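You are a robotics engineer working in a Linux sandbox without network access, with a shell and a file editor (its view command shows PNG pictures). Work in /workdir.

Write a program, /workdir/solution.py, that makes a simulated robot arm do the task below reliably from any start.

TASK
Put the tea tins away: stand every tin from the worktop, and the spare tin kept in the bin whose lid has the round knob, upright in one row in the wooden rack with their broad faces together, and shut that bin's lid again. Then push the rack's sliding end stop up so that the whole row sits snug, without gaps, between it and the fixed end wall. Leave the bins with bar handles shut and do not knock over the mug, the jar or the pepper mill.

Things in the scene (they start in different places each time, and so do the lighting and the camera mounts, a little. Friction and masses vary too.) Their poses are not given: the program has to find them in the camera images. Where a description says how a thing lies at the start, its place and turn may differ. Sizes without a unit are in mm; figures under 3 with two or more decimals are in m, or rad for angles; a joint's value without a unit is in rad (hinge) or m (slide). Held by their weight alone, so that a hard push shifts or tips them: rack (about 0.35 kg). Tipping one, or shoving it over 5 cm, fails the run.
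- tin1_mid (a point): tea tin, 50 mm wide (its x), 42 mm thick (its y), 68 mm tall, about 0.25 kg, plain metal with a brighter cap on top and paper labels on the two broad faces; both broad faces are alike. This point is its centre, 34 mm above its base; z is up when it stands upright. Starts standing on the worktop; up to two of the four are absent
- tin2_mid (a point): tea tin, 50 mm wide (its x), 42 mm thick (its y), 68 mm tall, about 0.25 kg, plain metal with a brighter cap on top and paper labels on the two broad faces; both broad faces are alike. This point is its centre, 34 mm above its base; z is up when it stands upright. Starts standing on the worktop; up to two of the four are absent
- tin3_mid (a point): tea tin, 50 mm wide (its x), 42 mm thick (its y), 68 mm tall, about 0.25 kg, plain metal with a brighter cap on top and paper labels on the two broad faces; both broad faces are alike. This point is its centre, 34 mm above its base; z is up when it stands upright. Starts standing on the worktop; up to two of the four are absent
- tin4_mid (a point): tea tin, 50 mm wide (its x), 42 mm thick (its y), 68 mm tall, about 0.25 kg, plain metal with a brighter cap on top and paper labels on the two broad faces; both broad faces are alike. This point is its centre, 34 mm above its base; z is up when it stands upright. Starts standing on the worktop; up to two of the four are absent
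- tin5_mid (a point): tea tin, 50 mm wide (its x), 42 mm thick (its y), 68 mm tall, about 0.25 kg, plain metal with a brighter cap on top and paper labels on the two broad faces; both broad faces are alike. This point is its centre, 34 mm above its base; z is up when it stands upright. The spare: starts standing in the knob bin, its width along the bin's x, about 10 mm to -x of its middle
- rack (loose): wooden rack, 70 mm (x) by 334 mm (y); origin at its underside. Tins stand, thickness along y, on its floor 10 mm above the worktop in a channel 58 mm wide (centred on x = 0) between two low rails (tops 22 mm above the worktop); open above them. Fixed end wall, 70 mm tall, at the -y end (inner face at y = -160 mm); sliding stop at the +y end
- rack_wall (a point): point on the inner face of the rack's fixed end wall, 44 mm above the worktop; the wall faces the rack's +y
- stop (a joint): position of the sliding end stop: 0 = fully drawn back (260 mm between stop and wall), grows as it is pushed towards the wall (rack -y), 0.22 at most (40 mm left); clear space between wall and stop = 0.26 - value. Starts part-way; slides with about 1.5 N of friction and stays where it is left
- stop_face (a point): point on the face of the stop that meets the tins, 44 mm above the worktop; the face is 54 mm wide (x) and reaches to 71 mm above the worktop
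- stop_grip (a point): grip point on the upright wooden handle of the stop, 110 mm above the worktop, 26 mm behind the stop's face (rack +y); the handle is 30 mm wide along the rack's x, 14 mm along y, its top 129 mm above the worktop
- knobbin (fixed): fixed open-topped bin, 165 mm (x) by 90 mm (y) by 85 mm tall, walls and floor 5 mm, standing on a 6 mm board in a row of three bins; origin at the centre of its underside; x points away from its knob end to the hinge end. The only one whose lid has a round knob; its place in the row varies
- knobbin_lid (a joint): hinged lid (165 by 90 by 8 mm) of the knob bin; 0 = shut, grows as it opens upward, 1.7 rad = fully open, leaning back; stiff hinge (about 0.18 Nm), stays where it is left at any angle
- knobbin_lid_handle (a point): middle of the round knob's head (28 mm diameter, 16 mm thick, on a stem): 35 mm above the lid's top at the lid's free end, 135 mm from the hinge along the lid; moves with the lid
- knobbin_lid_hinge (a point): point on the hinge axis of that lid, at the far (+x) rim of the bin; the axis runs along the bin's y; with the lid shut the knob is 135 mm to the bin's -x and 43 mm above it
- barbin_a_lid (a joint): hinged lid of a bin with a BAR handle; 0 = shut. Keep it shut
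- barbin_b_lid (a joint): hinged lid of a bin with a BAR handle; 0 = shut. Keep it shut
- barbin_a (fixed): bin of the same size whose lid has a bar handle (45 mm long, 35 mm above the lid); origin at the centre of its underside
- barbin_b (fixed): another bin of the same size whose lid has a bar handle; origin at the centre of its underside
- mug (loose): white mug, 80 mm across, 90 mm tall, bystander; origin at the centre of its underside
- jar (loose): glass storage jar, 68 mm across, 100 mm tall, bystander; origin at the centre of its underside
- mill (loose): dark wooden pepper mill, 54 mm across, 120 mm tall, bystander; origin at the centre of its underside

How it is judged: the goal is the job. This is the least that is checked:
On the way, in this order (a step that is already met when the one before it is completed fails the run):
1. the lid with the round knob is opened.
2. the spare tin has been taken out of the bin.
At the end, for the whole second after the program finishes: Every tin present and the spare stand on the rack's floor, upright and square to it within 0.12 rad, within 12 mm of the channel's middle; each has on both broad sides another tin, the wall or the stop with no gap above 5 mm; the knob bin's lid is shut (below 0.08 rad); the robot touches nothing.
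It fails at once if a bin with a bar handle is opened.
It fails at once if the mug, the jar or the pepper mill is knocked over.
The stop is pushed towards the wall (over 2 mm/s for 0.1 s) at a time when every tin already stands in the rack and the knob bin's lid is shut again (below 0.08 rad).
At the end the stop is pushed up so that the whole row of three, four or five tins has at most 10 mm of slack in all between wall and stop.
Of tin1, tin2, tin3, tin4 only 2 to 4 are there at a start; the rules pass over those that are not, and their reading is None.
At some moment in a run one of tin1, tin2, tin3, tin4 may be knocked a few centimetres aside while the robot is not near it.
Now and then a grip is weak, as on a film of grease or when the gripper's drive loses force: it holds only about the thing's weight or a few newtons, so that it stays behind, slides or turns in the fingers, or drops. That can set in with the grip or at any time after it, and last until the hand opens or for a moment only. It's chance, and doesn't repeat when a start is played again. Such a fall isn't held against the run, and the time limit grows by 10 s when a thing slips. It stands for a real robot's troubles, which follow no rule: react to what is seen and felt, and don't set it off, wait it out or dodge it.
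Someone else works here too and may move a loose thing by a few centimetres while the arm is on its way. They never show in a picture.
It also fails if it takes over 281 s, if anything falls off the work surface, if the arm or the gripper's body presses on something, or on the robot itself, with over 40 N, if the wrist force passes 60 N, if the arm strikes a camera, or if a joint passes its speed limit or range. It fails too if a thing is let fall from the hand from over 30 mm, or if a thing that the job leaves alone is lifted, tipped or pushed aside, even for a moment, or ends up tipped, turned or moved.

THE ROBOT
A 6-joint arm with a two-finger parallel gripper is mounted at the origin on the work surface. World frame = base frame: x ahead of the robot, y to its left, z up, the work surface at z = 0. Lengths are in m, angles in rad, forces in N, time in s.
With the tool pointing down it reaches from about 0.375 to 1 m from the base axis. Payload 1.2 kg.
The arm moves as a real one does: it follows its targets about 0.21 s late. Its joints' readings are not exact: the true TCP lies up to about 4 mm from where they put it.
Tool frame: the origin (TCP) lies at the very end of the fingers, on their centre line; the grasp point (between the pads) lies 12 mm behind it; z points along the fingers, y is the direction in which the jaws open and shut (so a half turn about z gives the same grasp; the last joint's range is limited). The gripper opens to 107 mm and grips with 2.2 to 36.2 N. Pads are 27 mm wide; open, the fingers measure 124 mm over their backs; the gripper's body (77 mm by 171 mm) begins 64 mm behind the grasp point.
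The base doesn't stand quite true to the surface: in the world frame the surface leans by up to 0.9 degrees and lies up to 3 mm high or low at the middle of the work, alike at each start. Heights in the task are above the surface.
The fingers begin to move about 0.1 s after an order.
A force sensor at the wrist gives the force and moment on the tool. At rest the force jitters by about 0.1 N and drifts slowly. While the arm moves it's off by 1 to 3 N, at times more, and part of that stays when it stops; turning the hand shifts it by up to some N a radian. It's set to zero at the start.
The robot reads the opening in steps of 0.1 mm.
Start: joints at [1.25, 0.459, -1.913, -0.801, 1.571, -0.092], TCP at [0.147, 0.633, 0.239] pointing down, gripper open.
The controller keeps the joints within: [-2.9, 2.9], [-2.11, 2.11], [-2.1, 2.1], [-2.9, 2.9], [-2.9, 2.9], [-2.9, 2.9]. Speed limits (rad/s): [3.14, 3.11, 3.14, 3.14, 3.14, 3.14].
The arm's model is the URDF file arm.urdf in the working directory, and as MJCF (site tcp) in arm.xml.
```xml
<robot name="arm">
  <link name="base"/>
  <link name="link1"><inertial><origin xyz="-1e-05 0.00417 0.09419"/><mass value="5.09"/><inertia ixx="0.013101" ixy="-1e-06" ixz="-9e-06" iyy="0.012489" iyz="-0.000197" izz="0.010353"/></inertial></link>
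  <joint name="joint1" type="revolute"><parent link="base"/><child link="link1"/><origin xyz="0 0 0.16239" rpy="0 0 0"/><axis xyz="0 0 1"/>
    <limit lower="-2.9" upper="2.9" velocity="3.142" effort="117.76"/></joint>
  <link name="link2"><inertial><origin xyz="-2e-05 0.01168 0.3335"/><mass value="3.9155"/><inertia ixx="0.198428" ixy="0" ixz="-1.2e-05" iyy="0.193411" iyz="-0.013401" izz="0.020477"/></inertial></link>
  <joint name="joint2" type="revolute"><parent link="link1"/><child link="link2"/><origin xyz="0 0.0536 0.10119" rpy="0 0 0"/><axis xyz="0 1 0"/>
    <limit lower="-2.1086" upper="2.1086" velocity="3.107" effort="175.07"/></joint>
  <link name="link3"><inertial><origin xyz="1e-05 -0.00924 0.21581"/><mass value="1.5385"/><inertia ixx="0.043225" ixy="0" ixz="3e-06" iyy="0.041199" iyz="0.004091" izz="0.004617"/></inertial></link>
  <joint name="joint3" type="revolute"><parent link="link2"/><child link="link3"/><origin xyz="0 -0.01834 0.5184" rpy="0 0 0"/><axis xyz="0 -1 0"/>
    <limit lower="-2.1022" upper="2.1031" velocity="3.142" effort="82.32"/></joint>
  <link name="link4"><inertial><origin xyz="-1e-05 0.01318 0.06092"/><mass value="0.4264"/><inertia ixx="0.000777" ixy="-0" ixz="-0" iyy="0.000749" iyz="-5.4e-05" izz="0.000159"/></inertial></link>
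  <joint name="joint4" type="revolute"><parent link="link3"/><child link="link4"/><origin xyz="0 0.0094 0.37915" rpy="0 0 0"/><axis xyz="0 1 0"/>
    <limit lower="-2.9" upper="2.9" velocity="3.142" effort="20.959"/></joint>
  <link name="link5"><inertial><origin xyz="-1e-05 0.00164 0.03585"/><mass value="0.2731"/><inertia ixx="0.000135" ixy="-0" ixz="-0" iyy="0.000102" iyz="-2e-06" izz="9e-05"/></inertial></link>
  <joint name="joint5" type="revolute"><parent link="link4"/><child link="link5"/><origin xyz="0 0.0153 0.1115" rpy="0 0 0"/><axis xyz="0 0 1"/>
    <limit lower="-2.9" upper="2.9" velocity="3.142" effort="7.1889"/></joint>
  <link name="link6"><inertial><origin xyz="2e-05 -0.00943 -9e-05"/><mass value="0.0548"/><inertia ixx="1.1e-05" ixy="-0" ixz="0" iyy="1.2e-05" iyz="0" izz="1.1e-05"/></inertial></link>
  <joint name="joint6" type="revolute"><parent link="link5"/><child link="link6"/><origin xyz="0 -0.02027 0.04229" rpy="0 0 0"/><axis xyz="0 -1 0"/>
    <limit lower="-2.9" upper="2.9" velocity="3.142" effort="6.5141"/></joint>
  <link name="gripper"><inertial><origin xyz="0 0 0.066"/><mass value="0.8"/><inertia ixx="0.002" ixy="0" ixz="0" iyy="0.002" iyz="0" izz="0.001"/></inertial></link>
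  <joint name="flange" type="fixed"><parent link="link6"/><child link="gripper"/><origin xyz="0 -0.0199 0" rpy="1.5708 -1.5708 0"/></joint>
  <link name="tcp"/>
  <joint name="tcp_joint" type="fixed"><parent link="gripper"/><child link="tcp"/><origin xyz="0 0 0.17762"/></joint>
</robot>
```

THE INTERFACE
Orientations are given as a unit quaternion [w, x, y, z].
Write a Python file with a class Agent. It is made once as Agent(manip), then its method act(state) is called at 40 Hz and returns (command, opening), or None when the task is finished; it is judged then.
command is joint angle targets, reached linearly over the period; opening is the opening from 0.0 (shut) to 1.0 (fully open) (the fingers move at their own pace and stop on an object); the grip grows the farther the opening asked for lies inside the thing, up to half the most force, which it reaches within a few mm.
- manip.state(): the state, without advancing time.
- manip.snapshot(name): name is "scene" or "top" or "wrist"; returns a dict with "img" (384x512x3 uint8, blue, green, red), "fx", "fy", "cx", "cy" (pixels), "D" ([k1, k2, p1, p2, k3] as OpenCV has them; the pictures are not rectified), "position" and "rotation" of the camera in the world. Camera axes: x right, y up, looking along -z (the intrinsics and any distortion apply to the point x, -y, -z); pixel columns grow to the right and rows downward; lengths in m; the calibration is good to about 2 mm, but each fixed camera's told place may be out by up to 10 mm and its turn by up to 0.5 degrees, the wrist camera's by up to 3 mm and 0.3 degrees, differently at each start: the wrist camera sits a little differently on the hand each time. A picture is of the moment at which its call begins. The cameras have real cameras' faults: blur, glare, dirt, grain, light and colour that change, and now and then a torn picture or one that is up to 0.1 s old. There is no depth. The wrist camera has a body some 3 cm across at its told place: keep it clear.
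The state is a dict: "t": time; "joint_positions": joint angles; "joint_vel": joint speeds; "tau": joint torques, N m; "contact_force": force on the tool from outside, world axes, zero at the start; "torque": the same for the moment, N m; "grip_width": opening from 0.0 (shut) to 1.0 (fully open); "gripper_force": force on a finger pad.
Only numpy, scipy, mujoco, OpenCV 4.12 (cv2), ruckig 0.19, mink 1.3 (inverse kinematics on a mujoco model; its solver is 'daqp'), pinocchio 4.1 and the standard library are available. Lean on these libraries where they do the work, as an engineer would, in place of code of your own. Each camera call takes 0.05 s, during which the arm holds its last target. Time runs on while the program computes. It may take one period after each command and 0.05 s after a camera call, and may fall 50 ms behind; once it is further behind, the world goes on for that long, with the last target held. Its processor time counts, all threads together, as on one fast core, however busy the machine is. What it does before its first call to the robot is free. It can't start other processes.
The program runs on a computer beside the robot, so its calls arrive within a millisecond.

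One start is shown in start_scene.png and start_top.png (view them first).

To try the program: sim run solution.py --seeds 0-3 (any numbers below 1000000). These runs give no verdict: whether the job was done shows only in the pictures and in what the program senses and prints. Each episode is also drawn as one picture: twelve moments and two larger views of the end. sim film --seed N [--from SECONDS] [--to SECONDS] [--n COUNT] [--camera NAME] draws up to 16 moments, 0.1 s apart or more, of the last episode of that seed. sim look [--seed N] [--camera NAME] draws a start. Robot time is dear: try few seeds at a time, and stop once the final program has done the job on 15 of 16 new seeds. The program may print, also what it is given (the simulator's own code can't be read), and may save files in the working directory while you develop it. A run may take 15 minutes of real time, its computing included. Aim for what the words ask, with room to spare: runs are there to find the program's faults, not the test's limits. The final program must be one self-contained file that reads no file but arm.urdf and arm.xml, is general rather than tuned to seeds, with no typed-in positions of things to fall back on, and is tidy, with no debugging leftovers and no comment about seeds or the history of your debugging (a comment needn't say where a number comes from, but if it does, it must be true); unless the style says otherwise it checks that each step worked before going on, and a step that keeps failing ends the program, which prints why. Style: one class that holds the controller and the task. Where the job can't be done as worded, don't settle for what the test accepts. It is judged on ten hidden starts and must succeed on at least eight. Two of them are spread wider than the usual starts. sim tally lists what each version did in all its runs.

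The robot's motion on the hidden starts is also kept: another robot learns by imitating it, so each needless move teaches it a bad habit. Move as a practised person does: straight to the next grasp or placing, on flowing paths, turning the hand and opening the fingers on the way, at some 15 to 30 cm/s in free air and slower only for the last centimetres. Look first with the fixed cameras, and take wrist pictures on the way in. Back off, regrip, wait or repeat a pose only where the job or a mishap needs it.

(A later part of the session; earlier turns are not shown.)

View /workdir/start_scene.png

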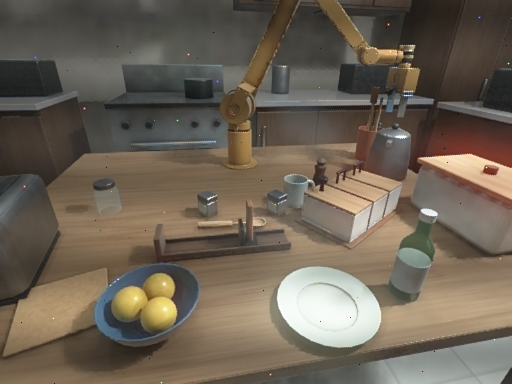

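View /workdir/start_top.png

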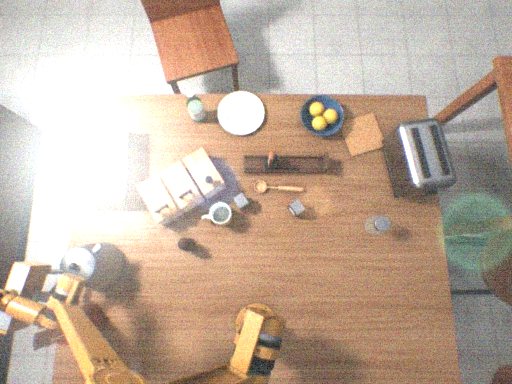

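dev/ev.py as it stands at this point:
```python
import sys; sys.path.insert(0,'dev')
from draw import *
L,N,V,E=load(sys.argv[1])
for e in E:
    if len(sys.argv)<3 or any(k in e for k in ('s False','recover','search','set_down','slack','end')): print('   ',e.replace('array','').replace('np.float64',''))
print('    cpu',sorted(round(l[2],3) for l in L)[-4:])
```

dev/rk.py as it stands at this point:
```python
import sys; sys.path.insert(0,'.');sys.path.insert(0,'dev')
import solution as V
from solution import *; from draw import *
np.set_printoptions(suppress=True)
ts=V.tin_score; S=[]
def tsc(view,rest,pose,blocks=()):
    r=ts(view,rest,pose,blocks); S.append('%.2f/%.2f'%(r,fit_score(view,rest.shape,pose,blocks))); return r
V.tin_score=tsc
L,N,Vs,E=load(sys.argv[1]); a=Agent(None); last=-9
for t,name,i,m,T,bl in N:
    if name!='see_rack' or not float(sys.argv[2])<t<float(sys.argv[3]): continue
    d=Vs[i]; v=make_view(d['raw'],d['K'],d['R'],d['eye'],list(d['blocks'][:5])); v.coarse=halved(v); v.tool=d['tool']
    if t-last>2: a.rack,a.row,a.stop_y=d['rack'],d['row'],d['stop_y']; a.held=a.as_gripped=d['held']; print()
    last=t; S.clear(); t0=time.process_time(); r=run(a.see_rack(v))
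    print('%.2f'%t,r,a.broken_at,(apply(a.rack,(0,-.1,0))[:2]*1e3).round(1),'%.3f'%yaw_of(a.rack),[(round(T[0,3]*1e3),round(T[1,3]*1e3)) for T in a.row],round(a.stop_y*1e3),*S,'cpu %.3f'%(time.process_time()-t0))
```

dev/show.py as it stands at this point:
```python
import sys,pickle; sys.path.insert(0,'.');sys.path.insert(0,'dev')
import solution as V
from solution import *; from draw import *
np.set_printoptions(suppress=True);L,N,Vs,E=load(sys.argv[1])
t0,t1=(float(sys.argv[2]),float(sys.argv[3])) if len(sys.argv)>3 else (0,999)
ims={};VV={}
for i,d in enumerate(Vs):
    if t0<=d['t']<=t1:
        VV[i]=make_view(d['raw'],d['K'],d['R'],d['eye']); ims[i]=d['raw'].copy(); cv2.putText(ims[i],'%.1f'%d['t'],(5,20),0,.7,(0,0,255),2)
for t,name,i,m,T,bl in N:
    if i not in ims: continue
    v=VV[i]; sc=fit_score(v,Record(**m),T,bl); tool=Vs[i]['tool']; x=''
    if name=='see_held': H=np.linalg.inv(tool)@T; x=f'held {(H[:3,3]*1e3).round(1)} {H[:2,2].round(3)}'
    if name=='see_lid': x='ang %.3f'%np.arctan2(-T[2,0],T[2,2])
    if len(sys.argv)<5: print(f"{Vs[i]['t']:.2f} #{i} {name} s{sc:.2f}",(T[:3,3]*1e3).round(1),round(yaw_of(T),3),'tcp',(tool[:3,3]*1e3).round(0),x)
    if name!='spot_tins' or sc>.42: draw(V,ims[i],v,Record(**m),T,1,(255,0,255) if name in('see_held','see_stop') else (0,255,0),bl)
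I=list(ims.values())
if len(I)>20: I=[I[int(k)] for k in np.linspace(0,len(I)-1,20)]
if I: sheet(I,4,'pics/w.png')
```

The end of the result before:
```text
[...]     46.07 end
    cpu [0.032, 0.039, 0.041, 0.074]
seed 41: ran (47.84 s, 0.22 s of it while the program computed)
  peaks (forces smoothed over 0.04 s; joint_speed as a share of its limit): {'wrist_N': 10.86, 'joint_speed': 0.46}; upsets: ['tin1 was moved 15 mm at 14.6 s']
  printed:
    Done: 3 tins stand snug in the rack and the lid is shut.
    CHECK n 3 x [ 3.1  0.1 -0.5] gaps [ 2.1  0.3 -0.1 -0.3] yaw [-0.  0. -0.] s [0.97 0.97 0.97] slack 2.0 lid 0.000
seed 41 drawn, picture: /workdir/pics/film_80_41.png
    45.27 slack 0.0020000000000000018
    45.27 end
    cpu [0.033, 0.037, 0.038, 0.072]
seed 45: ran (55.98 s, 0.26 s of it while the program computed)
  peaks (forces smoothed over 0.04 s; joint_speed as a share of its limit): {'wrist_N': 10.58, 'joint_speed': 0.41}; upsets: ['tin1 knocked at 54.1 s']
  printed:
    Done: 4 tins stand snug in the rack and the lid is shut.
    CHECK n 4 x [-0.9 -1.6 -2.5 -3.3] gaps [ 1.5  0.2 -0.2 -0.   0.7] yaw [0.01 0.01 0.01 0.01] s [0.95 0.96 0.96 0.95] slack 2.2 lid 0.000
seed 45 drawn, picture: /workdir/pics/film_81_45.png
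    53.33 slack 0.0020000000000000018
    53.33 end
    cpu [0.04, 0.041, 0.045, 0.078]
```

```bash
cd /workdir; export OPENBLAS_NUM_THREADS=1; cp data/run_3.pkl data/run_913.pkl; python dev/ev.py 3 | cut -c1-170 | sed -n 20,75p; python dev/rk.py 3 65 88; python dev/show.py 3 77 88 q; cp pics/w.png pics/w1.png; python dev/rk.py 37 0 99;  python dev/rk.py 41 0 99; python dev/show.py 37 14 60 q
```

View /workdir/pics/w1.png

View /workdir/pics/w.png

```text
    43.93 press 1.62s True 
    43.93 lower_into_rack 1.62s True ('base', ([  0.1, -94.5,   9.4]), 'held', ([-0.1, -0.4, 46.8]), ([-0.008, -0.003]))
    44.18 place 3.83s None (([  0.9, -95.1]), 'stop', (52.0))
    46.86 home_in 2.67s False 
    46.86 pick 2.67s False ({'crosswise': False, 'width': 0.05, 'lean': 0.0, 'depth': 0.022, 'margin': 0.008, 'slide': 0}, ([0.05 , 0.042, 0.068]))
    48.26 search_near (([0.042, 0.068, 0.05 ]), False, np.float32(0.8), ([ 0.477, -0.109, -0.   ]), (0.0))
    48.26 recover 1.40s None 
    51.43 home_in 3.18s True 
    52.66 pick 4.40s True ({'crosswise': False, 'width': 0.05, 'lean': 0.0, 'depth': 0.022, 'margin': 0.008, 'slide': 0}, ([0.05 , 0.042, 0.068]))
    55.01 home_in 2.35s True 
    56.63 press 1.62s True 
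    56.63 lower_into_rack 1.62s True ('base', ([ -0. , -55.6,   9.3]), 'held', ([-0.1, -0.3, 46.4]), ([-0.005, -0.006]))
    56.88 place 4.23s None (([  0.9, -56.2]), 'stop', (52.0))
    60.31 pick 3.43s True ({'crosswise': False, 'width': (0.04200000000000002), 'lean': 0.7, 'depth': (0.033000000000000036), 'margin': 0.011, 'slide': 0.008}, ([0.042, 0
    64.23 press 1.08s True 
    64.76 set_down 4.45s None 
    66.76 search_near (([0.05 , 0.042, 0.068]), False, np.float32(0.91), ([ 0.4  , -0.36 , -0.001]), (0.0))
    66.76 recover 2.00s None 
    68.01 home_in 1.25s True 
    69.23 pick 2.47s True ({'crosswise': False, 'width': 0.05, 'lean': 0.0, 'depth': 0.022, 'margin': 0.008, 'slide': 0}, ([0.05 , 0.042, 0.068]))
    71.61 home_in 2.38s True 
    73.23 press 1.62s True 
    73.23 lower_into_rack 1.62s True ('base', ([ -0. , -12.5,   9.7]), 'held', ([ 0.4, -0.2, 46.7]), ([-0.005, -0.   ]))
    73.48 place 4.25s None (([  0.6, -12.5]), 'stop', (52.0))
    75.73 make_room 2.25s None 0.07109020607357118
    78.13 home_in 2.40s True 
    79.36 pick 3.62s True ({'crosswise': False, 'width': 0.05, 'lean': 0.0, 'depth': 0.022, 'margin': 0.008, 'slide': 0}, ([0.05 , 0.042, 0.068]))
    81.38 home_in 2.03s True 
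    85.13 press 1.03s True 
    85.66 set_down 4.27s None 
    85.66 place 6.30s None (([ 0.2, 28.6]), 'stop', (71.1))
    87.21 search_near (([0.05 , 0.042, 0.068]), False, np.float32(0.88), ([ 0.396, -0.368, -0.001]), (0.0))
    87.21 recover 1.55s None 
    89.18 home_in 1.98s True 
    90.41 pick 3.20s True ({'crosswise': False, 'width': 0.05, 'lean': 0.0, 'depth': 0.022, 'margin': 0.008, 'slide': 0}, ([0.05 , 0.042, 0.068]))
    91.36 home_in 0.95s True 
    91.96 press 0.60s True 
    91.96 lower_into_rack 0.60s False ('base', ([  -1.1, -133.6,   76.6]), 'held', ([ 0.4, -0.4, 47.2]), ([-0.   , -0.006]))
    92.56 home_in 0.60s True 
    93.31 press 0.75s True 
    93.31 lower_into_rack 0.75s False ('base', ([   0.4, -131.6,   63.1]), 'held', ([-11.8,   3.7,  43.1]), ([ 0.226, -0.073]))
    94.13 home_in 0.83s True 
    95.06 press 0.92s True 
    95.06 lower_into_rack 0.92s False ('base', ([  -4. , -132.7,   40.6]), 'held', ([-37.1,   3.9,  51.8]), ([ 0.416, -0.085]))
    96.26 home_in 1.20s True 
    97.58 press 1.32s True 
    97.58 lower_into_rack 1.32s False ('base', ([  -0.4, -138.6,   19.8]), 'held', ([-41.4,  -0.4,  52.8]), ([ 0.429, -0.037]))
    101.83 set_down 4.25s None 
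    101.83 place 11.42s None 
    104.36 search_near (([0.05 , 0.042, 0.068]), False, np.float32(0.9), ([ 0.604, -0.189,  0.01 ]), (0.0))
    104.36 recover 2.53s None 
    105.43 search_near (([0.05 , 0.042, 0.068]), False, np.float32(0.94), ([ 0.604, -0.147,  0.01 ]), (0.0))
    105.43 recover 1.08s None 
    106.63 search_near (([0.05 , 0.042, 0.068]), False, np.float32(0.93), ([ 0.604, -0.105,  0.01 ]), (0.0))
    106.63 recover 1.20s None 
    108.83 search_near (([0.05 , 0.042, 0.068]), False, np.float32(0.87), ([ 0.356, -0.235, -0.001]), (0.0))

71.41 True None [ 604.5 -188.1] 0.009 [(-1, -138), (0, -98), (1, -56)] 52 0.82/0.82 cpu 0.039
71.61 True None [ 604.  -188.1] 0.009 [(-1, -139), (0, -97), (0, -57)] 52 0.87/0.87 0.86/0.86 0.82/0.88 cpu 0.050

75.73 True None [ 603.1 -188.7] 0.009 [(-2, -139), (-1, -96), (0, -56), (0, -12)] 71 0.89/0.89 cpu 0.030

80.96 True None [ 606.6 -190.2] 0.009 [(-4, -100), (-4, -55), (-4, -9), (0, 29)] 71 0.47/0.47 0.10/0.10 0.51/0.51 0.69/0.69 0.57/0.57 0.42/0.42 -0.05/0.01 cpu 0.067
81.21 True None [ 608.3 -190.1] 0.042 [(-6, -97), (-4, -53), (-1, -11), (0, 29)] 71 0.00/0.43 0.00/0.36 0.50/0.50 0.71/0.71 0.86/0.86 0.86/0.86 cpu 0.058
81.38 True None [ 604.6 -190.2] 0.017 [(-6, -97), (-2, -52), (0, -11), (0, 29)] 71 0.95/0.95 0.94/0.94 cpu 0.045

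15.84 True None [ 589.8 -309.9] 0.037 [] 26 cpu 0.025
16.02 True None [ 591.3 -309.9] 0.037 [] 26 cpu 0.023
16.14 True None [ 592.  -308.9] 0.045 [] 26 cpu 0.023
16.27 True None [ 592.  -308.9] 0.045 [] 26 cpu 0.022

30.19 True None [ 589.1 -309. ] 0.045 [(-1, -137)] 26 0.78/0.78 cpu 0.031
30.42 True None [ 590.3 -310. ] 0.037 [(0, -136)] 26 0.88/0.88 cpu 0.031

38.77 True None [ 590.  -310.6] 0.062 [(-1, -138), (-1, -94)] 26 0.85/0.85 0.70/0.76 cpu 0.037
38.99 True None [ 590.3 -310. ] 0.037 [(0, -138), (-1, -94)] 26 0.84/0.84 0.75/0.75 cpu 0.039

41.52 True None [ 591.1 -310. ] 0.046 [(0, -137), (-1, -93), (-1, -51)] 26 0.93/0.93 0.89/0.89 0.97/0.97 cpu 0.037
41.72 True None [ 590.8 -310. ] 0.038 [(0, -136), (-1, -93), (-1, -50)] 30 0.94/0.94 0.94/0.94 0.95/0.95 cpu 0.044
41.84 True None [ 591.9 -309.9] 0.046 [(0, -136), (-2, -93), (-2, -50)] 30 0.89/0.89 0.88/0.88 cpu 0.032
41.97 True None [ 591.4 -310. ] 0.046 [(0, -136), (-2, -92), (-2, -49)] 29 0.80/0.80 0.82/0.82 cpu 0.033

15.34 True None [ 632.6 -170.1] 0.064 [] -22 cpu 0.026
15.54 True None [ 634.1 -170.6] 0.064 [] -22 cpu 0.024

29.47 True None [ 634.  -171.6] 0.089 [(2, -137)] -22 0.82/0.82 cpu 0.033
29.69 True None [ 634.7 -171.6] 0.081 [(2, -137)] -22 0.92/0.92 cpu 0.031
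29.84 True None [ 634.6 -172.1] 0.073 [(3, -136)] -22 0.95/0.95 cpu 0.032

33.97 True None [ 633.3 -172.2] 0.064 [(3, -136), (-1, -94)] -11 0.86/0.86 cpu 0.026

38.54 True None [ 633.  -172.1] 0.072 [(3, -137), (1, -94)] -11 0.94/0.94 0.91/0.91 cpu 0.045
38.72 True None [ 633.5 -171.1] 0.072 [(3, -137), (0, -95)] -11 0.97/0.97 0.95/0.95 cpu 0.039

41.37 True None [ 634.5 -171.1] 0.072 [(2, -138), (-1, -95), (-1, -52)] -12 0.93/0.93 0.85/0.85 0.91/0.91 cpu 0.044
41.57 True None [ 634.5 -171.1] 0.072 [(2, -138), (-1, -95), (-1, -52)] -12 0.95/0.95 0.90/0.90 0.93/0.93 cpu 0.043
41.72 True None [ 634.  -171.1] 0.072 [(2, -138), (-1, -95), (-1, -51)] -12 0.93/0.93 0.94/0.94 0.95/0.95 cpu 0.042
41.84 True None [ 633.5 -171.1] 0.072 [(2, -138), (-1, -95), (-1, -51)] -11 0.92/0.92 0.85/0.85 cpu 0.038
```

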